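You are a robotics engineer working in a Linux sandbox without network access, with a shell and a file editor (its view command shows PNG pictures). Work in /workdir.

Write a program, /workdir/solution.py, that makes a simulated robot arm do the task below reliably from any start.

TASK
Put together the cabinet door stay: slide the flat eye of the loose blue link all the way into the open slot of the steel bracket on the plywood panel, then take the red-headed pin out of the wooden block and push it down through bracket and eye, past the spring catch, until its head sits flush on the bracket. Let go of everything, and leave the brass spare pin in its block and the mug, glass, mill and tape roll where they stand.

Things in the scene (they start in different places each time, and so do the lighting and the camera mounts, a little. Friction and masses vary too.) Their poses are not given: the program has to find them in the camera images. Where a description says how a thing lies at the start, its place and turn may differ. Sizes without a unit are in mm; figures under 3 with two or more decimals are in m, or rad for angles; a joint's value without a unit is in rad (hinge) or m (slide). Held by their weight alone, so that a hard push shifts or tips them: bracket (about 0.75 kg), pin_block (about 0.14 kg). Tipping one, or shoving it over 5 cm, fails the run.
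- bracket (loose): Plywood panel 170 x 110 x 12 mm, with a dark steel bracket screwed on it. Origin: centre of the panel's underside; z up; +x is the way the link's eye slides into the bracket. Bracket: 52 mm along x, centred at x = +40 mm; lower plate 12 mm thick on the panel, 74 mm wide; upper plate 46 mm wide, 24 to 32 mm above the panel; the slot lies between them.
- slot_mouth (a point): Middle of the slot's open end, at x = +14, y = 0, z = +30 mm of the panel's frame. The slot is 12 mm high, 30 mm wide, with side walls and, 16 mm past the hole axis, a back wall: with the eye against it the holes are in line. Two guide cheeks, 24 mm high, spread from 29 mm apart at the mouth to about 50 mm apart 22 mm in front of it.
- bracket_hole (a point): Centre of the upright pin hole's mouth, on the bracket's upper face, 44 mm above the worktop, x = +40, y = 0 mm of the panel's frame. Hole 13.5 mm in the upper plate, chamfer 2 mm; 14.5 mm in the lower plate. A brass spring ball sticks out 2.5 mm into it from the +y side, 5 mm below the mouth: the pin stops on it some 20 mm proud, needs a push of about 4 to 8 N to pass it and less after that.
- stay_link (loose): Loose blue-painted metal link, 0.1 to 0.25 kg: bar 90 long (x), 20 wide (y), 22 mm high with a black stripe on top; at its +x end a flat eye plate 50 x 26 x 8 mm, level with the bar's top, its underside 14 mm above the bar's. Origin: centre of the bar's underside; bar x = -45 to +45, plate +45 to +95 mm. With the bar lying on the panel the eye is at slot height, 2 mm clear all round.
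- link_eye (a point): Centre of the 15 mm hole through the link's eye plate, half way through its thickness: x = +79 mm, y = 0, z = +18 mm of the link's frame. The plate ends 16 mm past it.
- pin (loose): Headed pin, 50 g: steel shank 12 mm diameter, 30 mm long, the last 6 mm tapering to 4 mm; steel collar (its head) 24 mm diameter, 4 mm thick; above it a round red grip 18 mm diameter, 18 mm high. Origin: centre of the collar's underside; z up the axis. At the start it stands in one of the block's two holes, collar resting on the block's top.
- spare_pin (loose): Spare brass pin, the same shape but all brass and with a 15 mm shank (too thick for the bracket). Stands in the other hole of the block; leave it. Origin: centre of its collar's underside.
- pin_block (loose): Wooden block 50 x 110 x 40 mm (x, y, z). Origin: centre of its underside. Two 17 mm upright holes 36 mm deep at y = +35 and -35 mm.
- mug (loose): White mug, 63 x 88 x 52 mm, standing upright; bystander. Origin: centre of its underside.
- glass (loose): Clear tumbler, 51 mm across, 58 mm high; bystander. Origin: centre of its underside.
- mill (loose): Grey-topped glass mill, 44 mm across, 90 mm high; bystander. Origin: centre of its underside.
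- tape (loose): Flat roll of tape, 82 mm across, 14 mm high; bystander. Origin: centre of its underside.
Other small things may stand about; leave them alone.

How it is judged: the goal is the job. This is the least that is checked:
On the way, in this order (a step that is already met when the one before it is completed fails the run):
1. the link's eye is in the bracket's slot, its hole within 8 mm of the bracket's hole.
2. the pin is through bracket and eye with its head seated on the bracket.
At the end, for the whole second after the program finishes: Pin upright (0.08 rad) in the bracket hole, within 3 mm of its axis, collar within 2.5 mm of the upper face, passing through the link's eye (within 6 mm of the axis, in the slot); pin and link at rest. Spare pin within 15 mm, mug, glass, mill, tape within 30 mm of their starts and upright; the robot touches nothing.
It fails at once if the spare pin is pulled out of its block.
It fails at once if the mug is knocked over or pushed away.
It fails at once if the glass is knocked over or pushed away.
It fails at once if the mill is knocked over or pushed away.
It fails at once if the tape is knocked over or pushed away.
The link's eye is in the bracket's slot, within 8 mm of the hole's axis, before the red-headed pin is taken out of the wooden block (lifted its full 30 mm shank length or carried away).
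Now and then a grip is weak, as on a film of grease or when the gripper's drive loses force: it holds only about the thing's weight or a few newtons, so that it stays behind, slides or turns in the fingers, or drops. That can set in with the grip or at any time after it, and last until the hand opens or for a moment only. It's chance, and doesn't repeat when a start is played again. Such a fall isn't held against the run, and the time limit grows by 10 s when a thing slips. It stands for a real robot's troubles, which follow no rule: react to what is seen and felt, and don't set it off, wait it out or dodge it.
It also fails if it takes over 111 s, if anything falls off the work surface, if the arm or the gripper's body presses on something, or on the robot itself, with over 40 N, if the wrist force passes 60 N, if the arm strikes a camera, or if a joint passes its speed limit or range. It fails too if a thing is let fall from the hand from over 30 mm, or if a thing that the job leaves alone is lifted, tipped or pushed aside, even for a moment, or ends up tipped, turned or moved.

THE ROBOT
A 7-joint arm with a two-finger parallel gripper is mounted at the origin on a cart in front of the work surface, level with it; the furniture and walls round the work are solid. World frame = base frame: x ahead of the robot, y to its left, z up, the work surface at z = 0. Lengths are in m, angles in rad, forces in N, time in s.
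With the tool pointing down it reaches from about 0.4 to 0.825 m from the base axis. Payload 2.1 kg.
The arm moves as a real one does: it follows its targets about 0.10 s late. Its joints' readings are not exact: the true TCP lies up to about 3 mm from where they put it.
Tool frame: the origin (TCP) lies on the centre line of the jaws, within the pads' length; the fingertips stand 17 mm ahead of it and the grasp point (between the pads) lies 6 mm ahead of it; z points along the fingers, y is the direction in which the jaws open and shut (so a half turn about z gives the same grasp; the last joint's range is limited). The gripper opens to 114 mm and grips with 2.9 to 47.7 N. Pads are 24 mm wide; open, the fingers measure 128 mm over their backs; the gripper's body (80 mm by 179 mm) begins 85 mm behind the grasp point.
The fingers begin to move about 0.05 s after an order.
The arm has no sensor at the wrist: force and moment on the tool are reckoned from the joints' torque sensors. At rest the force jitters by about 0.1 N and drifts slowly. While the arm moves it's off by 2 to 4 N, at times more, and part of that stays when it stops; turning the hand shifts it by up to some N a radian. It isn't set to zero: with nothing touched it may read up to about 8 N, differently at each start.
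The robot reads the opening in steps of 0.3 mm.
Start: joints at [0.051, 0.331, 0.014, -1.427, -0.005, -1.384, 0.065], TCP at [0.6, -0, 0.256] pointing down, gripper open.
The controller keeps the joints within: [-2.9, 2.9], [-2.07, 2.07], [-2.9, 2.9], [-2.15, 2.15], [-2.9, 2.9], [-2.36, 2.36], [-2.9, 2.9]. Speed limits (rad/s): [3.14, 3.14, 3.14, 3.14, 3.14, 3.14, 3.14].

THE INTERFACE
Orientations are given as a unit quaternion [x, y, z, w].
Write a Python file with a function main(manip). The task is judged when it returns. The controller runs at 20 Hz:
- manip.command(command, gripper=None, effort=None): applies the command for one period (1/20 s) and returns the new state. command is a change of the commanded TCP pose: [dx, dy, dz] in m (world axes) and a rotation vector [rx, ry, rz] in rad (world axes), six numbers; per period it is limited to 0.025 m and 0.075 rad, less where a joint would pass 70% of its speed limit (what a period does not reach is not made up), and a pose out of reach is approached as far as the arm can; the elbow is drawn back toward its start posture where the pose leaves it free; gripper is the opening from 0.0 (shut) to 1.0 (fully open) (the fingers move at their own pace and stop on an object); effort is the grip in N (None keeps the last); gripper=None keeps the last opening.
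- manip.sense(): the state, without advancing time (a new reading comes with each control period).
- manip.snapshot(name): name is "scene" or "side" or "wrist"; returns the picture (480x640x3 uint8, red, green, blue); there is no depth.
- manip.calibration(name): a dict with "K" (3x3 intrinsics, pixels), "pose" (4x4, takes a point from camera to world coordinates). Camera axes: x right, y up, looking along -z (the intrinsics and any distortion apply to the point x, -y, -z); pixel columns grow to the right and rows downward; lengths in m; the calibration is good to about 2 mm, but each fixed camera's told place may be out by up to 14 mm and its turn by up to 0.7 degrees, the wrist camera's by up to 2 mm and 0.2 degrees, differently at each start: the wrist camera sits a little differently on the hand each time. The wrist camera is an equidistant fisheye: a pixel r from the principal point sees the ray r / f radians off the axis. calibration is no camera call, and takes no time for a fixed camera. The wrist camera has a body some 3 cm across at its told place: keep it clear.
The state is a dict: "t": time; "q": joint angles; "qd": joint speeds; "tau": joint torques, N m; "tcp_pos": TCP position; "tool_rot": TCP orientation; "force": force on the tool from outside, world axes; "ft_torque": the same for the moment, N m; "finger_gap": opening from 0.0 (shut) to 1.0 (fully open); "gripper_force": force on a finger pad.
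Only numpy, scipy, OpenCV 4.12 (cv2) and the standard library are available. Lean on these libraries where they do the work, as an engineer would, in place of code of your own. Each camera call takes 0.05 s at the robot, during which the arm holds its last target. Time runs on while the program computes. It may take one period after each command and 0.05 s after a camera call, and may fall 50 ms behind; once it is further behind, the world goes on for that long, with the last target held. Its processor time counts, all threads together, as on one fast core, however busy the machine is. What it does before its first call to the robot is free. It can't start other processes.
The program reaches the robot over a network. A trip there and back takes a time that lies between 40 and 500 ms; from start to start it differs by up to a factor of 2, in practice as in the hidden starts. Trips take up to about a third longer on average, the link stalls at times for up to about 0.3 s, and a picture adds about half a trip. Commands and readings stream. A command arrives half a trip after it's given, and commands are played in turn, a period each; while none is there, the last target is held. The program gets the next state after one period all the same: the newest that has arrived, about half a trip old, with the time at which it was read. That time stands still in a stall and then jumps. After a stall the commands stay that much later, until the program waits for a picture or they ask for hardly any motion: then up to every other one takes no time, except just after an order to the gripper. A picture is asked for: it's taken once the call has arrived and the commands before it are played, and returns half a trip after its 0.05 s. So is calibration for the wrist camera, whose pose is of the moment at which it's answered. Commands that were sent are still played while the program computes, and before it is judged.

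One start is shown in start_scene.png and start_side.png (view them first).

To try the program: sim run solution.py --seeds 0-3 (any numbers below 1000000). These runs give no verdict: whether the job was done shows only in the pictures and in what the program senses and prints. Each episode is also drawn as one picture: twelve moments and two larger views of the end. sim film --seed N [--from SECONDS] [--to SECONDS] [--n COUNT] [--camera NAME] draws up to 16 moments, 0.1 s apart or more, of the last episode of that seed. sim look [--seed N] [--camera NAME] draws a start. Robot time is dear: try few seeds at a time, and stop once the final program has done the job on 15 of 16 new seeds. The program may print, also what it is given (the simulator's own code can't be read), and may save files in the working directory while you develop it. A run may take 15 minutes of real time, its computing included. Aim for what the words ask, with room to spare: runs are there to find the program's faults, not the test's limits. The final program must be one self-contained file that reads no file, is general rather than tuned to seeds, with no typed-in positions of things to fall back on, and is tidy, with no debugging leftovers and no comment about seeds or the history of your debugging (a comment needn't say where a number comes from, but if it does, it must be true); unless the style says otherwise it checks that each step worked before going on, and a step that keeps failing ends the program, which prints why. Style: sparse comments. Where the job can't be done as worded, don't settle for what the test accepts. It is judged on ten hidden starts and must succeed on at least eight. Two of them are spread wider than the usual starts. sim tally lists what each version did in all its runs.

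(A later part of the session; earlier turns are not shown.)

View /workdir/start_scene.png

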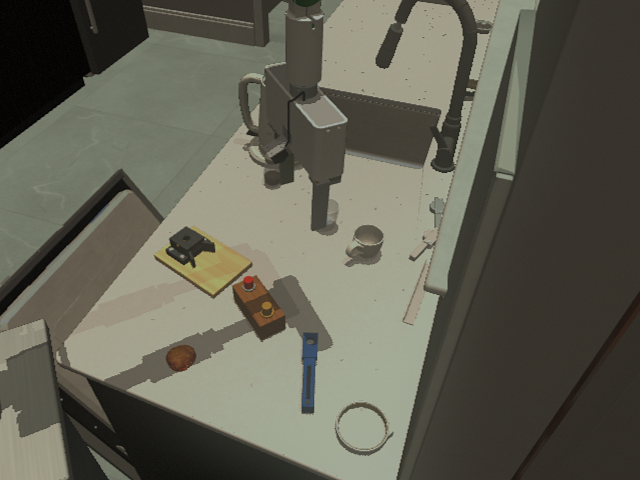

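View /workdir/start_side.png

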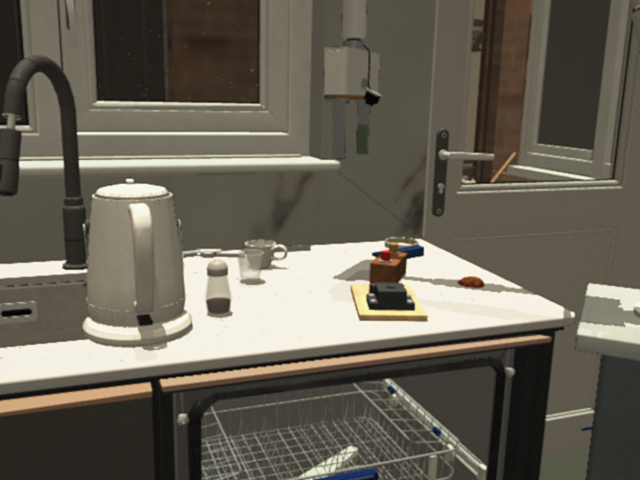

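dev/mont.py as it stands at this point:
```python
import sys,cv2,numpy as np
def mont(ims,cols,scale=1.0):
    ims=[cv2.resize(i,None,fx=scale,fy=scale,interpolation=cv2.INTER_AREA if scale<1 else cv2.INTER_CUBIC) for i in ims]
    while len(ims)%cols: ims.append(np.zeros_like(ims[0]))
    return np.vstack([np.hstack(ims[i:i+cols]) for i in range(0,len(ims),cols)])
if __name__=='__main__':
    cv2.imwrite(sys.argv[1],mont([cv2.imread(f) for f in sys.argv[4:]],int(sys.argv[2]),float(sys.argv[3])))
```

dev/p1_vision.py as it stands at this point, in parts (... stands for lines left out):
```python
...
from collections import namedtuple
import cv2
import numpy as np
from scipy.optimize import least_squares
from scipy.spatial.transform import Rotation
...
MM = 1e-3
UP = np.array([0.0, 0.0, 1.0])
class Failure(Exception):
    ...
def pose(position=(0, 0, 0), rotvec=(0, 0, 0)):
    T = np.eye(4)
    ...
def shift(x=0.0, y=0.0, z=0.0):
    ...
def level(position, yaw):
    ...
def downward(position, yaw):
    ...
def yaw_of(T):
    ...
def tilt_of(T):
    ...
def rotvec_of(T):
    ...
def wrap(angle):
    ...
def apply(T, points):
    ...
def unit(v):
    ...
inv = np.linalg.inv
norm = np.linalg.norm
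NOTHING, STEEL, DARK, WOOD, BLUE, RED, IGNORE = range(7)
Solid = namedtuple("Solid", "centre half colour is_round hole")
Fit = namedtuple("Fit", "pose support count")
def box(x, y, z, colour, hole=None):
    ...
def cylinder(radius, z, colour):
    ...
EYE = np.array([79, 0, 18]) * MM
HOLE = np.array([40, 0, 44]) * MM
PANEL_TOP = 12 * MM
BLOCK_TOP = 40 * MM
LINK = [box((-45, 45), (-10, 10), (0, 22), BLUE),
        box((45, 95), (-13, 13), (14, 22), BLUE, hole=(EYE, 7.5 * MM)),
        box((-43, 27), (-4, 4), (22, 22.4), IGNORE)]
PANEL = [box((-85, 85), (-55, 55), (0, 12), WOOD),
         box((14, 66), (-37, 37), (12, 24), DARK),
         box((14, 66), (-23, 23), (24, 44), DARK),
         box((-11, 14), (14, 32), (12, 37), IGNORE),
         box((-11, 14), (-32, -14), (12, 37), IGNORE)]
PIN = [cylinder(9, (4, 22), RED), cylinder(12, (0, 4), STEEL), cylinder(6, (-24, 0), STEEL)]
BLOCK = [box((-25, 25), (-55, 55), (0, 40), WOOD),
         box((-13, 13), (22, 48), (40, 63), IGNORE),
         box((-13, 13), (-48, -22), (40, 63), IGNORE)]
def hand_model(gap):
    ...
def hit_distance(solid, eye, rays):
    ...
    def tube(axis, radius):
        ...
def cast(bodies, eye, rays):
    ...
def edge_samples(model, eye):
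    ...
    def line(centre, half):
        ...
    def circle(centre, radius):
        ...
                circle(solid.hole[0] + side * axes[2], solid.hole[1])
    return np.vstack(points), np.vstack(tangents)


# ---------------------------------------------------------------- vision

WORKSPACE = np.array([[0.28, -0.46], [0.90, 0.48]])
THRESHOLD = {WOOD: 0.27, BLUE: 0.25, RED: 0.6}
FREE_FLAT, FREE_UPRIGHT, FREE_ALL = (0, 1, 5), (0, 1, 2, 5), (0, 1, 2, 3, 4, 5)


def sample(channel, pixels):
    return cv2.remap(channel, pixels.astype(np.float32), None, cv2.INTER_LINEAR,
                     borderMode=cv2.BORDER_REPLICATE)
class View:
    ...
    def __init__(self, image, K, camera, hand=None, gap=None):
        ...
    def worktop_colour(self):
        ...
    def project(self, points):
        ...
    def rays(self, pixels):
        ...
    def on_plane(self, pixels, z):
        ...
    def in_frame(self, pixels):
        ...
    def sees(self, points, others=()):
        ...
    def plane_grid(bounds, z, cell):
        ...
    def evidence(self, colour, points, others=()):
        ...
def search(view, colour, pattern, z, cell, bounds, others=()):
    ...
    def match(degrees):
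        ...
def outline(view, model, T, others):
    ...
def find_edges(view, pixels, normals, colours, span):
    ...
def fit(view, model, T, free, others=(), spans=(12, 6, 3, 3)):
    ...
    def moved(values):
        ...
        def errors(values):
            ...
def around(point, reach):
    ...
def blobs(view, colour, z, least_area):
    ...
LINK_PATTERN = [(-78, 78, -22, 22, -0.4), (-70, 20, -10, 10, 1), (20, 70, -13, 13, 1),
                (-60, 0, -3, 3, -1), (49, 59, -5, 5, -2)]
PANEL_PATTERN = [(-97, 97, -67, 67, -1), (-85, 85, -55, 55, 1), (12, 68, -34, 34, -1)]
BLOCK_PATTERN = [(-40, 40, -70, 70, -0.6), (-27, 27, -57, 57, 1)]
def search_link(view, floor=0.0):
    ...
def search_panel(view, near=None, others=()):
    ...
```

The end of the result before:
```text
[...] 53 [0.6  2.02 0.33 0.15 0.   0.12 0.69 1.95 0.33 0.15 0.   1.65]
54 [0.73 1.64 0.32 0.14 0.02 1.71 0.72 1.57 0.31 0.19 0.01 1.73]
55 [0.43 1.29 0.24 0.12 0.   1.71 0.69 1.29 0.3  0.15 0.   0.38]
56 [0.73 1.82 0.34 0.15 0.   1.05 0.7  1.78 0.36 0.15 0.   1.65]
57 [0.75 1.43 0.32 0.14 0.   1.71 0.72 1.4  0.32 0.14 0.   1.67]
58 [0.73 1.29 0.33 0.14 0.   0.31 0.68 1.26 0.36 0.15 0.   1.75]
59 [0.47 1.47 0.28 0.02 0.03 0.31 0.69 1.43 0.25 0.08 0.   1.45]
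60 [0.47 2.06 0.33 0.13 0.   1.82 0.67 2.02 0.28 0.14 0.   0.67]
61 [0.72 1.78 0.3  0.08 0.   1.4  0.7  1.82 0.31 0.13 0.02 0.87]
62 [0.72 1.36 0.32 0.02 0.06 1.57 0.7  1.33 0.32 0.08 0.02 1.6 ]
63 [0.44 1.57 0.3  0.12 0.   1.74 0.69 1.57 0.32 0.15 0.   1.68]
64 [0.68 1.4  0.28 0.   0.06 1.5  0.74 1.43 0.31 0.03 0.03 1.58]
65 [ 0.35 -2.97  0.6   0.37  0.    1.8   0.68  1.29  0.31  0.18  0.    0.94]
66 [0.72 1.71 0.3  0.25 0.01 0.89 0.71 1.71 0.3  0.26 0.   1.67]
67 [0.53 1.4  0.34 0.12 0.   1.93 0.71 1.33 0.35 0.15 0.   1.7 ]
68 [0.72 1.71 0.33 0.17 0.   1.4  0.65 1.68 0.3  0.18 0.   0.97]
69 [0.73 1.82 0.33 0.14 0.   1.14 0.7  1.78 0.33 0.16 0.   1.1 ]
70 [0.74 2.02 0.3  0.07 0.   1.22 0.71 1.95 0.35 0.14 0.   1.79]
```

```bash
cd /workdir/dev; sed -i 's/THRESHOLD = {WOOD: 0.27/THRESHOLD = {WOOD: 0.17/' p1_vision.py
cat > rec.py <<'E'


# ---- development recorder
import pickle as _pk, os as _os, time as _time, traceback as _tb
np.set_printoptions(precision=4, suppress=True, linewidth=170)
class _Rec:
    def __init__(s, m): s.m=m; s.log=[]; s.shots=[]; s.cals=[]
    def command(s, c, gripper=None, effort=None):
        st=s.m.command(c, gripper, effort); s.log.append((np.array(c), gripper, effort, st)); return st
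    def sense(s): return s.m.sense()
    def snapshot(s, n):
        im=s.m.snapshot(n); s.shots.append((n, im, s.m.sense(), len(s.log))); return im
    def calibration(s, n):
        c=s.m.calibration(n); s.cals.append((n, c, s.m.sense())); return c
_main=main
def main(manip):
    r=_Rec(manip)
    try: _main(r)
    except Exception: print(_tb.format_exc())
    finally:
        tag='%s_%04d'%(_time.strftime('%H%M%S'), int(abs(r.cals[0][1]['K'][0,0])*100)%10000)
        print('END t=%.1f rec'%r.sense()['t'], tag)
        _pk.dump((r.log,r.shots,r.cals), open('/workdir/dev/rec/%s.pkl'%tag,'wb'))
E
mkdir -p rec
cat > exp1.py <<'E'

PERIOD = 0.05
STROKE = 0.114
def lean_and_yaw(T):
    axis = np.cross(-UP, T[:3, 2])
    lean = unit(axis) * np.arccos(np.clip(-T[2, 2], -1, 1))
    azimuth = np.arctan2(T[1, 3], T[0, 3])
    return lean, azimuth + wrap(yaw_of(pose(rotvec=-lean) @ T) - azimuth)
def leaning(position, yaw, lean):
    return pose(position, lean) @ downward((0, 0, 0), yaw)
class Arm:
    def __init__(self, manip):
        self.manip = manip
        self.state = manip.sense()
        self.cal = {n: manip.calibration(n) for n in ('scene','wrist','side')}
        self.state = manip.sense()
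        self.mount = inv(self.hand) @ self.cal['wrist']['pose']
        self.target = self.hand
    @property
    def hand(self):
        return pose(self.state["tcp_pos"], Rotation.from_quat(self.state["tool_rot"]).as_rotvec())
    def step(self, T=None, **grip):
        T = self.target if T is None else T
        change = np.r_[T[:3, 3] - self.target[:3, 3], rotvec_of(T @ inv(self.target))]
        self.state = self.manip.command(change, **grip)
        self.target = T
    def wait(self, s):
        for _ in range(round(s/PERIOD)): self.step()
    def move(self, goal, speed=0.3, stop=None):
        start = self.target
        (l0, y0), (l1, y1) = lean_and_yaw(start), lean_and_yaw(goal)
        d, a = norm(goal[:3, 3] - start[:3, 3]), abs(y1 - y0) + norm(l1 - l0)
        cruise = max(1, int(np.ceil(max(d / speed, a / 1.3) / PERIOD)))
        ramp = max(1, int(np.ceil(max(d / 0.8, a / 4) / (cruise * PERIOD) / PERIOD))); ramp=min(ramp,8)
        prof = np.cumsum(np.convolve(np.ones(cruise), np.ones(ramp))); prof /= prof[-1]
        for s in prof:
            self.step(leaning(start[:3, 3] + s * (goal[:3, 3] - start[:3, 3]), y0 + s * (y1 - y0), l0 + s * (l1 - l0)))
            if stop and stop(): return False
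        return True
    def look(self):
        self.wait(0.3)
        im = self.manip.snapshot('wrist'); self.state = self.manip.sense()
        c = self.manip.calibration('wrist')
        err = inv(self.target) @ self.hand
        print('   t %.2f track'%self.state['t'], err[:3,3]*1e3, rotvec_of(err), 'mount', (inv(self.hand)@c['pose'])[:3,3]*1e3, 'F', self.state['force'], 'gap %.1f'%(self.state['finger_gap']*114), self.state['gripper_force'])
        self.target = self.hand
        return View(im, c['K'], self.hand @ self.mount, self.hand, self.state['finger_gap'] * STROKE)
def show(n, f): print(n, f.pose[:3,3]*1e3, rotvec_of(f.pose), '%.2f %d'%(f.support, f.count))
def main(manip):
    arm = Arm(manip)
    c = arm.cal['scene']; sv = View(manip.snapshot('scene'), c['K'], c['pose'])
    v = arm.look()
    L,_ = search_link(v); P,_ = search_panel(sv); pin = blobs(sv, RED, 0.055, 1e-4)[0]
    yaw = yaw_of(L)
    g = apply(L, [0.014,0,0])
    arm.step(gripper=0.045/STROKE, effort=30)
    arm.move(downward(g+[0,0,0.13], yaw)); v = arm.look()
    f = fit(v, LINK, search_link(v)[0], FREE_UPRIGHT); show('link', f); L=f.pose
    arm.move(L @ downward((0.014,0,0.06),0)); v = arm.look()
    f = fit(v, LINK, L, FREE_UPRIGHT); show('link', f); L=f.pose
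    arm.move(L @ downward((0.014,0,0.022),0), 0.1); v = arm.look()
    f = fit(v, LINK, L, FREE_UPRIGHT); show('link', f)
    arm.step(gripper=0.0); arm.wait(0.8); v = arm.look()
    f = fit(v, LINK, L, FREE_UPRIGHT); show('link', f); show('link6', fit(v, LINK, f.pose, FREE_ALL))
    held = inv(arm.hand) @ f.pose; print('held', held[:3,3]*1e3)
    arm.move(shift(z=0.08) @ arm.target, 0.15); v = arm.look()
    f = fit(v, LINK, arm.hand @ held, FREE_UPRIGHT); print('held', (inv(arm.hand) @ f.pose)[:3,3]*1e3, f.support)
    arm.move(P @ shift(-0.095,0,0.08) @ inv(held)); v = arm.look()
    others=[(LINK, arm.hand@held)]
    f = fit(v, PANEL, search_panel(v, P[:3,3], others)[0], FREE_UPRIGHT, others); show('panel', f); P=f.pose
    f = fit(v, LINK, arm.hand @ held, FREE_UPRIGHT); print('held', (inv(arm.hand) @ f.pose)[:3,3]*1e3, f.support)
    arm.move(P @ shift(-0.095,0,0.018) @ inv(held), 0.15); v = arm.look()
    others=[(LINK, arm.hand@held)]
    f = fit(v, PANEL, P, FREE_UPRIGHT, others); show('panel', f); P=f.pose; show('panel6', fit(v, PANEL, P, FREE_ALL, others))
    f = fit(v, LINK, arm.hand @ held, FREE_UPRIGHT, [(PANEL,P)]); print('held', (inv(arm.hand) @ f.pose)[:3,3]*1e3, f.support)
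    f0 = arm.state['force'].copy()
    def tr(): print('     %.2f'%arm.state['t'], apply(inv(P)@arm.target@held,[0,0,0])*1e3, apply(inv(P)@arm.hand@held,[0,0,0])*1e3, (arm.state['force']-f0)@P[:3,:3])
    def touch():
        tr(); return arm.state['force'][2]-f0[2] > 6
    arm.move(P @ shift(-0.095,0,0.015) @ inv(held), 0.02)
    arm.move(P @ shift(-0.095,0,0.009) @ inv(held), 0.004, touch)
    for _ in range(8): arm.step(); tr()
    arm.move(P @ shift(-0.095,0,0.013) @ inv(held), 0.02); arm.wait(0.3)
    arm.move(P @ shift(-0.044,0,0.013) @ inv(held), 0.05, lambda: tr() or norm(arm.state['force']-f0)>15)
    arm.move(P @ shift(-0.037,0,0.013) @ inv(held), 0.01, lambda: tr() or norm(arm.state['force']-f0)>15)
    for _ in range(8): arm.step(); tr()
    arm.step(gripper=0.04/STROKE); arm.wait(0.5)
    arm.move(shift(z=0.06) @ arm.target, 0.15); v = arm.look()
    L = P@shift(-0.039,0,0.012)
    f = fit(v, PANEL, P, FREE_UPRIGHT, [(LINK,L)]); show('panel', f); P=f.pose
    f = fit(v, LINK, L, FREE_FLAT, [(PANEL,P)]); print('eye in panel', apply(inv(P)@f.pose, EYE)*1e3, f.support); L=f.pose
    yaw = yaw_of(P)
    arm.move(downward([pin[0],pin[1],0.12], yaw)); v = arm.look()
    p = blobs(v, RED, 0.058, 1e-4)[0]
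    f = fit(v, PIN, level([p[0],p[1],0.04],0), (0,1)); show('pin', f); N=f.pose
    B,sc = search(v, WOOD, BLOCK_PATTERN, 0.04, 0.003, around(p,0.12))
    f = fit(v, BLOCK, B, FREE_UPRIGHT); show('block', f); N[2,3]=f.pose[2,3]+0.04
    f = fit(v, PIN, N, (0,1), [(BLOCK[:1],f.pose)]); show('pin', f); N=f.pose
    arm.move(downward(N[:3,3]+[0,0,0.024], yaw), 0.1); v = arm.look()
    f = fit(v, PIN, N, (0,1)); show('pin', f)
    arm.step(gripper=0.0); arm.wait(0.8); v = arm.look()
    f = fit(v, PIN, N, (0,1)); show('pin', f); held = inv(arm.hand) @ level(f.pose[:3,3], yaw); print('held', held[:3,3]*1e3)
    arm.move(shift(z=0.06) @ arm.target, 0.1); v = arm.look()
    f = fit(v, PIN, arm.hand@held, (0,1)); print('held', (inv(arm.hand) @ f.pose)[:3,3]*1e3, f.support)
    arm.move(P @ shift(0.04,0,0.1) @ inv(held))
    arm.move(P @ shift(0.04,0,0.082) @ inv(held)); v = arm.look()
    f = fit(v, PIN, arm.hand@held, (0,1)); held=inv(arm.hand) @ f.pose; print('held', held[:3,3]*1e3, f.support)
    f = fit(v, PANEL, P, FREE_UPRIGHT, [(LINK,L),(PIN,arm.hand@held)]); show('panel', f); P=f.pose
    arm.move(P @ shift(0.04,0,0.076) @ inv(held),0.03); arm.wait(0.3); f0 = arm.state['force'].copy()
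    def push():
        tr(); return norm(arm.state['force']-f0) > 16
    arm.move(P @ shift(0.04,0,0.048) @ inv(held), 0.012, push) and arm.move(P @ shift(0.04,0,0.041) @ inv(held), 0.004, push)
    for _ in range(8): arm.step(); tr()
    v = arm.look()
    arm.step(gripper=0.04/STROKE); arm.wait(0.5)
    arm.move(shift(z=0.04) @ arm.target, 0.15); v = arm.look()
    f = fit(v, PANEL, P, FREE_UPRIGHT, [(LINK,L),(PIN,P@shift(*HOLE))]); show('panel', f); P=f.pose
    f = fit(v, PIN, P@shift(*HOLE), (0,1,2), [(PANEL,P)]); print('pin in panel', (inv(P)@f.pose)[:3,3]*1e3, f.support)
    for y in (-0.1,0.05):
        arm.move(downward((0.55+y/2,y,0.22), -0.78)); arm.look()
E
cat p1_vision.py exp1.py rec.py > run.py; cd ..; time sim run dev/run.py --seeds 3
```

```text
seed 3: ran (43.09 s, 0.72 s of it while the program computed)
  peaks (forces smoothed over 0.04 s; joint_speed as a share of its limit): {'wrist_N': 10.1, 'joint_speed': 0.38}
  printed:
       t 1.07 track [-0.0003 -0.0088  0.0003] [ 0. -0. -0.] mount [  70.6815    6.7583 -162.1478] F [0.7875 0.0026 1.6654] gap 114.0 0.0
       t 2.82 track [ 1.8696  2.8199 -4.6194] [-0.0053  0.009   0.0019] mount [  70.6614    6.2064 -162.007 ] F [ 0.6288 -0.8544 -0.1813] gap 45.1 0.0
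    link [619.0983 -44.5015  -1.165 ] [ 0.      0.     -0.0969] 0.99 171
       t 4.33 track [ 0.0115 -0.7365 -0.1178] [ 0.0007  0.0001 -0.0013] mount [  70.6904    6.766  -162.1491] F [0.375  0.7865 1.1875] gap 45.1 0.0
    link [619.0422 -44.4163  -0.7702] [ 0.      0.     -0.0967] 0.99 168
       t 5.66 track [-0.2082  0.1613  0.3387] [-0.0005 -0.0006  0.0001] mount [  70.6814    6.743  -162.1426] F [1.7775 0.5863 0.7313] gap 45.1 0.0
    link [619.0302 -44.5251  -0.6843] [ 0.      0.     -0.0963] 1.00 143
       t 7.34 track [ 0.0388 -0.105   0.0604] [-0.     -0.0001  0.0003] mount [  70.6331    6.7754 -162.1732] F [1.9944 0.8377 3.9546] gap 19.8 29.999794363975525
    link [618.9594 -44.8206  -0.2748] [ 0.      0.     -0.0949] 1.00 116
    link6 [619.1334 -44.7595  -0.839 ] [ 0.0012 -0.008  -0.0955] 0.99 115
    held [-13.8591   0.3485  21.1152]
       t 8.93 track [ 0.0083  0.0555 -0.4116] [ 0.0002  0.0007 -0.0005] mount [  70.6572    6.774  -162.1362] F [ 1.5507  1.5758 -3.8273] gap 19.8 29.999778270721436
    held [-13.91     0.4515  19.5002] 0.9913793103448276
       t 11.42 track [ 0.2392  0.5634 -1.1114] [-0.0027 -0.0004 -0.0015] mount [  70.4726    6.7215 -162.1295] F [-0.8697 -0.8265 -2.3769] gap 19.8 29.999762177467346
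    panel [566.2902  99.6972   0.4345] [0.     0.     1.6597] 1.00 169
    held [-13.7693   0.3121  20.3065] 1.0
       t 12.94 track [ 0.3837 -2.0039  2.122 ] [ 0.0044 -0.0002  0.0003] mount [  70.4178    7.5788 -162.7777] F [-1.3647  0.5083 -1.9863] gap 19.8 29.999899864196777
    panel [566.4559  99.0791   0.134 ] [0.     0.     1.6598] 1.00 114
    panel6 [566.4644  99.1278   0.1391] [ 0.0019 -0.0065  1.6592] 1.00 114
    held [-13.7414   0.3535  19.3327] 1.0
         13.46 [-95.    0.   14.8] [-94.2391   0.7963  17.0275] [ 0.3722  0.9476 -0.9348]
         13.51 [-95.    0.   14.6] [-94.1897   0.7679  17.0178] [ 0.7367  0.7903 -0.5885]
         13.56 [-95.    0.   14.4] [-94.3888   0.614   16.834 ] [ 1.4631  0.8367 -0.8085]
         13.61 [-95.    0.   14.2] [-95.2376   0.1124  16.4848] [ 0.309   0.242  -1.9684]
         13.66 [-95.   0.  14.] [-96.0404  -0.6319  16.1108] [ 1.1946 -0.3938  0.3823]
         13.71 [-95.    0.   13.8] [-96.7547  -1.0469  15.8335] [0.641  0.1637 0.1052]
         13.76 [-95.    0.   13.6] [-97.3934  -1.0821  15.5922] [0.6608 1.9617 0.5303]
         13.81 [-95.    0.   13.4] [-97.9491  -1.085   15.3763] [0.814  1.3049 1.5127]
         13.86 [-95.    0.   13.2] [-98.0428  -1.0815  15.1924] [0.3611 0.7089 0.8512]
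         13.91 [-95.   0.  13.] [-97.4477  -1.1753  14.9815] [0.5665 1.2472 0.8803]
         13.96 [-95.    0.   12.8] [-96.8921  -1.2697  14.7883] [0.3078 0.628  1.8212]
         14.01 [-95.    0.   12.6] [-96.451   -1.3333  14.5976] [0.2644 0.1992 1.3039]
         14.06 [-95.    0.   12.4] [-96.1046  -1.3771  14.4036] [0.4671 1.2021 1.2313]
         14.11 [-95.    0.   12.2] [-95.8424  -1.4064  14.206 ] [0.6689 0.7409 0.9134]
         14.16 [-95.   0.  12.] [-95.6648  -1.4281  14.0084] [1.0893 1.0559 1.0767]
         14.21 [-95.    0.   11.8] [-95.57    -1.4405  13.8115] [0.6221 0.5933 1.4399]
         14.26 [-95.    0.   11.6] [-95.5185  -1.4469  13.6136] [0.5385 0.7789 0.7215]
         14.31 [-95.    0.   11.4] [-95.4909  -1.4499  13.413 ] [0.4244 0.6569 0.5018]
         14.36 [-95.    0.   11.2] [-95.4757  -1.4519  13.2126] [0.2909 0.478  0.821 ]
         14.41 [-95.   0.  11.] [-95.4776  -1.4544  13.0132] [-0.3696  0.2743  0.7217]
         14.46 [-95.    0.   10.8] [-95.4876  -1.4552  12.8143] [-0.2886  0.4584  0.7737]
         14.51 [-95.    0.   10.6] [-95.501   -1.4544  12.6124] [0.4567 0.8486 0.7495]
         14.56 [-95.    0.   10.4] [-95.5194  -1.4539  12.4145] [0.1459 1.2636 0.5668]
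         14.61 [-95.    0.   10.2] [-95.5364  -1.4552  12.2153] [0.5713 1.6007 0.7335]
         14.66 [-95.   0.  10.] [-95.5562  -1.4536  12.0134] [0.5391 1.9977 0.4014]
         14.71 [-95.    0.    9.8] [-95.5703  -1.4533  11.8145] [0.9303 2.0955 0.3208]
         14.75 [-95.    0.    9.6] [-95.5819  -1.4524  11.6476] [0.8925 2.2443 0.3678]
         14.81 [-95.    0.    9.4] [-95.5949  -1.4627  11.5489] [0.3099 2.1043 1.2189]
         14.86 [-95.    0.    9.2] [-95.5936  -1.4586  11.5438] [0.3051 1.8905 1.7626]
         14.91 [-95.   0.   9.] [-95.5946  -1.4538  11.5312] [0.5716 2.2132 2.5785]
         14.96 [-95.   0.   9.] [-95.5937  -1.4535  11.5232] [0.6371 2.139  3.0971]
         15.01 [-95.   0.   9.] [-95.5938  -1.449   11.5114] [0.3627 2.3677 3.8409]
         15.06 [-95.   0.   9.] [-95.5945  -1.4447  11.4994] [0.3132 2.4955 4.9071]
         15.11 [-95.   0.   9.] [-95.5926  -1.4405  11.4882] [0.2512 2.3277 5.7529]
         15.16 [-95.   0.   9.] [-95.5934  -1.4426  11.4711] [0.1694 2.8207 7.3836]
         15.21 [-95.   0.   9.] [-95.5925  -1.4446  11.461 ] [0.2607 3.2923 8.4252]
         15.26 [-95.   0.   9.] [-95.5936  -1.4434  11.4607] [0.2735 3.1952 8.4595]
         15.31 [-95.   0.   9.] [-95.5935  -1.4424  11.4589] [0.3048 3.2232 8.3074]
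         15.86 [-93.7857   0.      13.    ] [-95.5568  -1.325   11.681 ] [-0.0652  0.8961  0.4366]
         15.91 [-91.3571   0.      13.    ] [-95.5204  -1.1454  11.858 ] [-0.358   0.8462  0.7186]
         15.96 [-88.9286   0.      13.    ] [-95.5271  -1.1073  12.057 ] [-0.5448  0.6871  1.4241]
         16.01 [-86.5   0.   13. ] [-95.5437  -1.1411  12.2627] [-0.7824  0.4289  0.7656]
         16.05 [-84.0714   0.      13.    ] [-95.5563  -1.1658  12.424 ] [-0.9609  0.6796  0.2328]
         16.11 [-81.6429   0.      13.    ] [-95.474   -1.165   12.5859] [-1.2366  0.9101 -0.0109]
         16.16 [-79.2143   0.      13.    ] [-94.3803  -1.063   12.6713] [-1.9724  0.8794  0.3721]
         16.21 [-76.7857   0.      13.    ] [-91.817   -1.0758  12.6332] [-1.9639  0.6844  0.9415]
         16.26 [-74.3571   0.      13.    ] [-88.8777  -1.2623  12.6521] [-0.6666  1.2453  1.8445]
         16.31 [-71.9286   0.      13.    ] [-86.0665  -1.4014  12.8096] [-2.4935 -0.2529  0.6589]
         16.36 [-69.5   0.   13. ] [-83.3913  -1.5676  13.0492] [-2.7454  0.5421  0.0544]
         16.40 [-67.0714   0.      13.    ] [-81.2352  -1.6339  13.2459] [-2.5557  0.5354  0.9099]
         16.46 [-64.6429   0.      13.    ] [-78.5933  -1.6548  13.4083] [-2.7461  1.3508 -0.5356]
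         16.51 [-62.2143   0.      13.    ] [-76.4337  -1.5326  13.4291] [-2.0661  1.2079 -0.7435]
         16.56 [-59.7857   0.      13.    ] [-74.2455  -1.5459  13.494 ] [-2.2875  0.8261 -3.2603]
         16.61 [-57.3571   0.      13.    ] [-71.851   -1.5275  13.5236] [-1.1715  0.7954 -3.1128]
         16.66 [-54.9286   0.      13.    ] [-69.4421  -1.5217  13.5553] [-2.6514  1.7023 -2.6914]
         16.71 [-52.5   0.   13. ] [-67.0389  -1.4989  13.578 ] [-3.3431  0.4148 -3.0829]
         16.76 [-50.0714   0.      13.    ] [-64.631   -1.4662  13.5959] [-2.7877  2.4453 -3.5739]
         16.80 [-47.6429   0.      13.    ] [-62.6132  -1.4356  13.6066] [-3.2193  1.5536 -4.3672]
         16.86 [-45.2143   0.      13.    ] [-59.7742  -1.3806  13.6128] [-1.9829  1.8296 -4.    ]
         16.91 [-44.   0.  13.] [-57.3339  -1.3207  13.6152] [-1.1657  1.4443 -1.9983]
         16.96 [-43.5   0.   13. ] [-54.8892  -1.2497  13.6141] [-0.3958  0.6004 -2.3574]
         17.01 [-43.   0.  13.] [-52.4447  -1.1711  13.6137] [-1.6644 -0.1307 -3.1827]
         17.06 [-42.5   0.   13. ] [-49.9959  -1.081   13.6133] [-1.8151 -0.9694 -3.1215]
         17.10 [-42.   0.  13.] [-47.95    -1.0038  13.6122] [-2.3611 -0.758  -2.9247]
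         17.16 [-41.5   0.   13. ] [-45.444   -0.912   13.5946] [-1.9211 -1.147  -3.2027]
         17.21 [-41.   0.  13.] [-44.1628  -0.8764  13.6   ] [-1.3556 -1.1287 -3.5645]
         17.26 [-40.5   0.   13. ] [-43.6508  -0.8201  13.615 ] [-1.3966 -1.5251 -3.9345]
         17.31 [-40.   0.  13.] [-43.5727  -0.7371  13.6445] [-1.367  -1.6261 -3.9718]
         17.36 [-39.5   0.   13. ] [-43.2262  -0.52    13.6474] [-1.3816 -0.5055 -3.6798]
         17.41 [-39.   0.  13.] [-42.6587  -0.3207  13.6455] [-0.4163  0.3457 -3.9035]
         17.46 [-38.5   0.   13. ] [-42.0448  -0.1816  13.6601] [-1.3514 -0.1819 -4.9964]
         17.51 [-38.   0.  13.] [-41.3447  -0.1077  13.6915] [-1.8555 -0.6037 -6.7027]
         17.56 [-37.5   0.   13. ] [-40.5884  -0.2768  13.8129] [-1.1017 -0.422  -7.097 ]
         17.60 [-37.   0.  13.] [-40.0108  -0.3239  13.9466] [-1.5183 -0.6738 -6.5501]
         17.66 [-37.   0.  13.] [-39.3717  -0.3344  14.1678] [-1.9897 -0.6567 -6.8436]
         17.71 [-37.   0.  13.] [-38.951   -0.3034  14.3725] [-1.0638 -0.5066 -6.3706]
         17.76 [-37.   0.  13.] [-38.5726  -0.249   14.5613] [-1.1763 -1.0656 -6.5683]
         17.81 [-37.   0.  13.] [-38.192   -0.1848  14.7225] [-1.2463 -0.8232 -6.4462]
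         17.86 [-37.   0.  13.] [-37.7893  -0.1285  14.729 ] [-0.6695 -0.9554 -7.0427]
         17.91 [-37.   0.  13.] [-37.4473  -0.0958  14.6027] [-0.7722 -0.9756 -6.6846]
         17.96 [-37.   0.  13.] [-37.2693  -0.1167  14.4651] [-0.8209 -0.9274 -6.0433]
         18.01 [-37.   0.  13.] [-37.2123  -0.1247  14.3365] [-0.7441 -0.6362 -6.2728]
       t 19.75 track [-0.5632  1.3747 -0.8484] [-0.002   0.0004  0.0013] mount [  70.6601    6.8116 -162.23  ] F [-1.0113 -0.8633 -0.855 ] gap 39.9 0.0
    panel [567.0728 105.8641   0.7267] [0.     0.     1.6543] 0.98 167
    eye in panel [34.5277 -0.4328 29.4072] 1.0
       t 21.66 track [ 0.2822  0.1418 -0.2133] [-0.0003  0.0002 -0.001 ] mount [  70.5706    6.7997 -161.9656] F [-1.5101 -0.964   0.8542] gap 39.9 0.0
    pin [ 564.6666 -113.551    40.    ] [0. 0. 0.] 0.76 66
    block [ 563.8396 -148.4064   -0.6991] [0.     0.     3.1153] 1.00 102
    pin [ 564.6708 -113.6518   39.3009] [0. 0. 0.] 0.77 66
       t 23.27 track [-0.4056 -0.0247  0.4536] [ 0.0006 -0.0003  0.0011] mount [  70.707     6.7346 -162.1188] F [0.5879 0.4334 1.5581] gap 39.9 0.0
    pin [ 564.284  -114.432    39.3009] [0. 0. 0.] 0.68 76
       t 24.96 track [ 0.082  -0.1548 -0.1002] [-0.      0.0001 -0.    ] mount [  70.6845    6.7352 -162.2177] F [-0.6317  0.6533  0.9436] gap 17.2 29.998885989189148
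    pin [ 564.3758 -114.7369   39.3009] [0. 0. 0.] 0.53 34
    held [-0.7291 -0.1896 23.6469]
       t 26.48 track [-0.0403  0.1531 -0.2721] [-0.0003 -0.0001 -0.    ] mount [  70.681     6.759  -162.1479] F [-1.4778  1.4308 -1.7963] gap 17.2 29.998770654201508
    held [ 0.0908  0.155  23.6466] 0.5555555555555556
       t 28.84 track [-0.6989  0.4219 -0.1938] [-0.0006  0.0001  0.0016] mount [  71.3627    6.4475 -161.9713] F [-0.1996  1.4094 -0.2464] gap 17.2 29.998819828033447
    held [-0.304   0.2384 23.6469] 0.6944444444444444
    panel [566.8377 106.6145   0.351 ] [0.     0.     1.6548] 0.98 144
         29.72 [40.      0.     75.4043] [40.8131  0.6864 75.5875] [-0.1789  0.0626  0.306 ]
         29.77 [40.      0.     74.8085] [40.7558  0.7305 75.5397] [0.0622 0.2805 0.2085]
         29.82 [40.      0.     74.2128] [40.6935  0.7772 75.508 ] [0.1809 0.3635 0.6374]
         29.87 [40.     0.    73.617] [40.6419  0.8645 75.4691] [0.3768 0.5833 0.6105]
         29.92 [40.      0.     73.0213] [40.6089  0.9266 75.4039] [-0.0421  0.209   0.9567]
         29.96 [40.      0.     72.4255] [40.6203  0.8126 75.2267] [0.0839 0.5262 0.8234]
         30.02 [40.      0.     71.8298] [40.6663  0.625  74.7917] [0.0681 0.0399 1.1757]
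         30.07 [40.     0.    71.234] [40.7218  0.4012 74.3661] [-0.2161  0.9221  1.5025]
         30.11 [40.      0.     70.6383] [40.7706  0.2209 73.9956] [-0.7699  0.9833  1.6031]
         30.17 [40.      0.     70.0426] [40.7869  0.1754 73.3324] [-1.2362  1.5151  1.5654]
         30.21 [40.      0.     69.4468] [40.7727  0.2365 72.7879] [-0.6034  1.1999  0.8185]
         30.27 [40.      0.     68.8511] [40.7553  0.2996 72.0378] [-1.0148  1.1931  0.0931]
         30.31 [40.      0.     68.2553] [40.7439  0.3382 71.5108] [-1.373   1.1596 -0.3041]
         30.37 [40.      0.     67.6596] [40.7347  0.3825 70.7822] [-1.274   0.5582 -1.0175]
         30.42 [40.      0.     67.0638] [40.7266  0.4095 70.1665] [-1.4239  0.7262 -0.7744]
         30.47 [40.      0.     66.4681] [40.7232  0.4313 69.5577] [-1.9952  1.0021 -1.1378]
         30.52 [40.      0.     65.8723] [40.6803  0.4205 68.962 ] [-0.9217  1.9824 -1.5816]
         30.56 [40.      0.     65.2766] [40.5342  0.3363 68.5196] [-1.5948  1.9854 -1.1879]
         30.62 [40.      0.     64.6809] [40.2512  0.2327 67.9058] [-1.153   1.9118 -1.207 ]
         30.67 [40.      0.     64.0851] [40.0226  0.1508 67.3759] [-1.1129  1.8705 -0.4041]
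         30.72 [40.      0.     63.4894] [39.7925  0.0491 66.8581] [-0.689   2.0229  0.6385]
         30.77 [40.      0.     62.8936] [39.6141 -0.0225 66.272 ] [-1.0575  1.8531  0.0788]
         30.82 [40.      0.     62.2979] [39.4581  0.0223 65.5343] [-0.6011  1.4606  0.2127]
         30.87 [40.      0.     61.7021] [39.4707 -0.1787 65.0097] [-1.1128  1.5206  0.727 ]
         30.92 [40.      0.     61.1064] [39.4727 -0.3595 64.5506] [-0.9401  1.5169  1.6657]
         30.97 [40.      0.     60.5106] [39.4269 -0.549  64.117 ] [-0.8721  1.2675  2.5411]
         31.02 [40.      0.     59.9149] [39.3337 -0.7374 63.6402] [-0.26    1.5151  2.1611]
         31.06 [40.      0.     59.3191] [39.2216 -0.8529 63.1808] [-1.1292  0.4403  1.4086]
         31.12 [40.      0.     58.7234] [39.2563 -0.8981 62.4951] [-1.7726  0.2829  1.6209]
         31.17 [40.      0.     58.1277] [39.2579 -0.9106 62.1026] [-2.3314 -0.0429  3.4148]
         31.22 [40.      0.     57.5319] [39.2573 -0.9859 61.7773] [-1.8066  0.1818  4.3585]
         31.27 [40.      0.     56.9362] [38.909  -1.1193 60.9707] [-2.3572 -0.088   1.161 ]
         31.32 [40.      0.     56.3404] [38.5398 -1.1054 60.1513] [-1.5484 -0.1992  1.0665]
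         31.37 [40.      0.     55.7447] [38.5984 -1.0839 59.4558] [-1.4508 -0.2476  0.5154]
         31.42 [40.      0.     55.1489] [38.8324 -1.0431 58.7783] [-1.8991 -0.7521  1.1204]
         31.47 [40.      0.     54.5532] [38.9447 -0.7182 58.103 ] [-1.1342 -0.9052  0.8055]
         31.52 [40.      0.     53.9574] [39.0001 -0.3054 57.3583] [-1.4086 -0.76    0.9949]
         31.57 [40.      0.     53.3617] [39.0771 -0.141  56.6611] [-1.7916 -1.1966  1.3348]
         31.61 [40.     0.    52.766] [39.1722  0.0387 56.0468] [-2.2352 -0.5693  1.2972]
         31.67 [40.      0.     52.1702] [39.3626  0.4281 55.1741] [-2.888  -0.518   0.6635]
         31.72 [40.      0.     51.5745] [39.4829  0.5947 54.4911] [-2.871  -0.8194  1.5211]
         31.77 [40.      0.     50.9787] [39.4734  0.6112 53.8817] [-3.4045 -0.8912  1.3391]
         31.82 [40.     0.    50.383] [39.4209  0.6007 53.3125] [-2.866  -0.1362  1.7916]
         31.87 [40.      0.     49.7872] [39.4247  0.5965 52.7424] [-3.214  -0.4462  1.5787]
         31.92 [40.      0.     49.1915] [39.4997  0.6    52.1663] [-2.7446 -1.0158  0.2311]
         31.97 [40.      0.     48.5957] [39.5587  0.6113 51.5859] [-2.7147 -1.6468 -0.1784]
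         32.02 [40.  0. 48.] [39.6066  0.6201 50.999 ] [-1.8422 -1.4945  0.7607]
         32.07 [40.      0.     47.8056] [39.6383  0.6266 50.4126] [-1.771  -1.3377  0.2318]
         32.12 [40.      0.     47.6111] [39.664   0.6315 49.8245] [-2.4174 -0.7986  0.7154]
         32.17 [40.      0.     47.4167] [39.6866  0.6369 49.2347] [-2.7731 -0.7151  0.5065]
         32.22 [40.      0.     47.2222] [39.7056  0.6441 48.6401] [-2.3916 -0.2823  0.6136]
         32.27 [40.      0.     47.0278] [39.7261  0.6538 48.0622] [-2.67    0.1328 -0.1408]
         32.32 [40.      0.     46.8333] [39.7448  0.66   47.679 ] [-3.225   0.8824 -0.0283]
         32.37 [40.      0.     46.6389] [39.764   0.6667 47.4288] [-3.8842  1.2489  0.0308]
         32.42 [40.      0.     46.4444] [39.8232  0.7163 47.2245] [-3.5829  1.17    0.6364]
         32.47 [40.    0.   46.25] [40.0109  0.8824 46.9726] [-3.7806  1.5758  0.6977]
         32.52 [40.      0.     46.0556] [40.1411  0.9729 46.7387] [-4.1431  1.9452  0.3439]
         32.57 [40.      0.     45.8611] [40.1638  0.9778 46.5389] [-4.4148  2.2545  0.5182]
         32.62 [40.      0.     45.6667] [40.1656  0.9723 46.3542] [-4.9245  2.1567  0.1613]
         32.67 [40.      0.     45.4722] [40.1703  0.9697 46.152 ] [-4.6983  2.2993  0.9647]
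         32.72 [40.      0.     45.2778] [40.1748  0.9649 45.9637] [-4.5416  2.1078  1.4254]
         32.77 [40.      0.     45.0833] [40.1766  0.9598 45.7726] [-4.6162  2.1121  1.1827]
         32.82 [40.      0.     44.8889] [40.1788  0.9571 45.57  ] [-4.9266  1.8882  1.6544]
         32.87 [40.      0.     44.6944] [40.1835  0.9517 45.3859] [-5.1998  1.7983  0.9827]
         32.92 [40.   0.  44.5] [40.1861  0.9468 45.1828] [-4.7122  1.6743  2.0583]
         32.97 [40.      0.     44.3056] [40.1862  0.9455 44.9949] [-4.4887  1.6031  2.1966]
         33.02 [40.      0.     44.1111] [40.1878  0.9484 44.8379] [-4.1209  1.6643  2.3074]
         33.07 [40.      0.     43.9167] [40.1917  0.9499 44.6913] [-3.844   1.1739  2.5181]
         33.12 [40.      0.     43.7222] [40.1978  0.9523 44.5066] [-3.5992  1.2929  2.9007]
         33.17 [40.      0.     43.5278] [40.2689  0.9811 44.2993] [-3.6559  1.5063  1.9646]
         33.22 [40.      0.     43.3333] [40.51    1.0515 44.0861] [-3.4007  1.3581  1.5978]
         33.27 [40.      0.     43.1389] [40.7071  1.1129 43.8847] [-3.4014  1.0449  1.7641]
         33.32 [40.      0.     42.9444] [40.7642  1.1299 43.7045] [-3.6753  0.7533  1.2985]
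         33.37 [40.    0.   42.75] [40.7574  1.1274 43.5087] [-4.0984  1.184   1.6321]
         33.42 [40.      0.     42.5556] [40.7487  1.1283 43.3271] [-4.6185  1.2054  1.8558]
         33.47 [40.      0.     42.3611] [40.7426  1.126  43.1404] [-4.5325  1.366   1.0377]
         33.52 [40.      0.     42.1667] [40.734   1.1263 42.9425] [-4.2548  1.3363  0.9888]
         33.57 [40.      0.     41.9722] [40.7138  1.1238 42.7726] [-4.5377  1.4279  1.5297]
         33.62 [40.      0.     41.7778] [40.6834  1.128  42.7346] [-4.0967  1.7607  1.8611]
         33.67 [40.      0.     41.5833] [40.6638  1.1304 42.7079] [-4.0271  1.6871  2.3368]
         33.72 [40.      0.     41.3889] [40.6486  1.131  42.6831] [-3.9004  1.8532  3.3057]
         33.77 [40.      0.     41.1944] [40.6233  1.1158 42.6535] [-4.1563  2.4458  4.2229]
         33.82 [40.  0. 41.] [40.5868  1.1081 42.6138] [-3.9325  2.7064  5.0629]
         33.87 [40.  0. 41.] [40.5726  1.1074 42.5944] [-3.9604  3.0008  5.8289]
         33.92 [40.  0. 41.] [40.5636  1.105  42.5815] [-3.8689  3.147   6.4786]
         33.97 [40.  0. 41.] [40.555   1.1026 42.5678] [-3.9177  3.3857  7.2679]
         34.01 [40.  0. 41.] [40.5497  1.101  42.5574] [-3.8514  3.7353  7.6725]
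         34.07 [40.  0. 41.] [40.5451  1.0991 42.5455] [-3.914   3.8173  8.3642]
         34.12 [40.  0. 41.] [40.544   1.0994 42.5417] [-3.9441  3.8116  8.4754]
         34.17 [40.  0. 41.] [40.545   1.0996 42.5418] [-3.8631  3.9239  8.4574]
         34.22 [40.  0. 41.] [40.5439  1.0999 42.5428] [-3.8511  3.7513  8.3746]
       t 34.85 track [ 0.552  -1.0572 -1.532 ] [ 0.0021 -0.0006 -0.0027] mount [  70.6791    6.7588 -162.1501] F [-2.6967 -3.273  10.0445] gap 17.2 30.008696064105607
       t 36.67 track [-0.1287  0.4637  1.9518] [-0.0011  0.0004  0.0016] mount [  70.6694    6.7607 -162.1462] F [-1.622   0.9558 -0.5186] gap 39.9 0.0
    panel [565.4582 107.1489   0.3071] [0.     0.     1.6709] 0.99 137
    pin in panel [37.6809 -0.3667 36.4378] 1.0
       t 39.77 track [ 0.8776 -1.1612 -1.5474] [0.0015 0.0024 0.0001] mount [  70.2865    7.1446 -161.1581] F [ 0.713  -1.3995  1.6591] gap 39.9 0.0
       t 41.50 track [-1.1216  0.7539  1.7834] [-0.0027 -0.0027 -0.0009] mount [  70.8771    6.8909 -162.1153] F [ 1.5329 -1.5089 -1.3106] gap 39.9 0.0
    END t=41.7 rec 091436_3440
seed 3 drawn, picture: /workdir/pics/film_2_3.png
1 run

real	1m38.299s
user	0m0.040s
sys	0m0.004s
```

View /workdir/pics/film_2_3.png

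```bash
cd /workdir/dev; cat > shots.py <<'E'
import pickle,sys,cv2,glob
from mont import mont
log,shots,cals=pickle.load(open(glob.glob('rec/*%s*'%sys.argv[1])[-1],'rb'))
idx=[int(a) for a in sys.argv[4:]] or range(len(shots))
ims=[]
for i in idx:
    n,im,st,k=shots[i]; im=im[...,::-1].copy(); cv2.putText(im,'%d t=%.1f'%(i,st['t']),(5,470),0,0.9,(0,255,255),2); ims.append(im)
cv2.imwrite('a.png',mont(ims,int(sys.argv[2]),float(sys.argv[3])))
E
python3 shots.py 091436 4 0.78 2 4 5 7 8 9 10 11 12 14 15 16 17 18
```

View /workdir/dev/a.png

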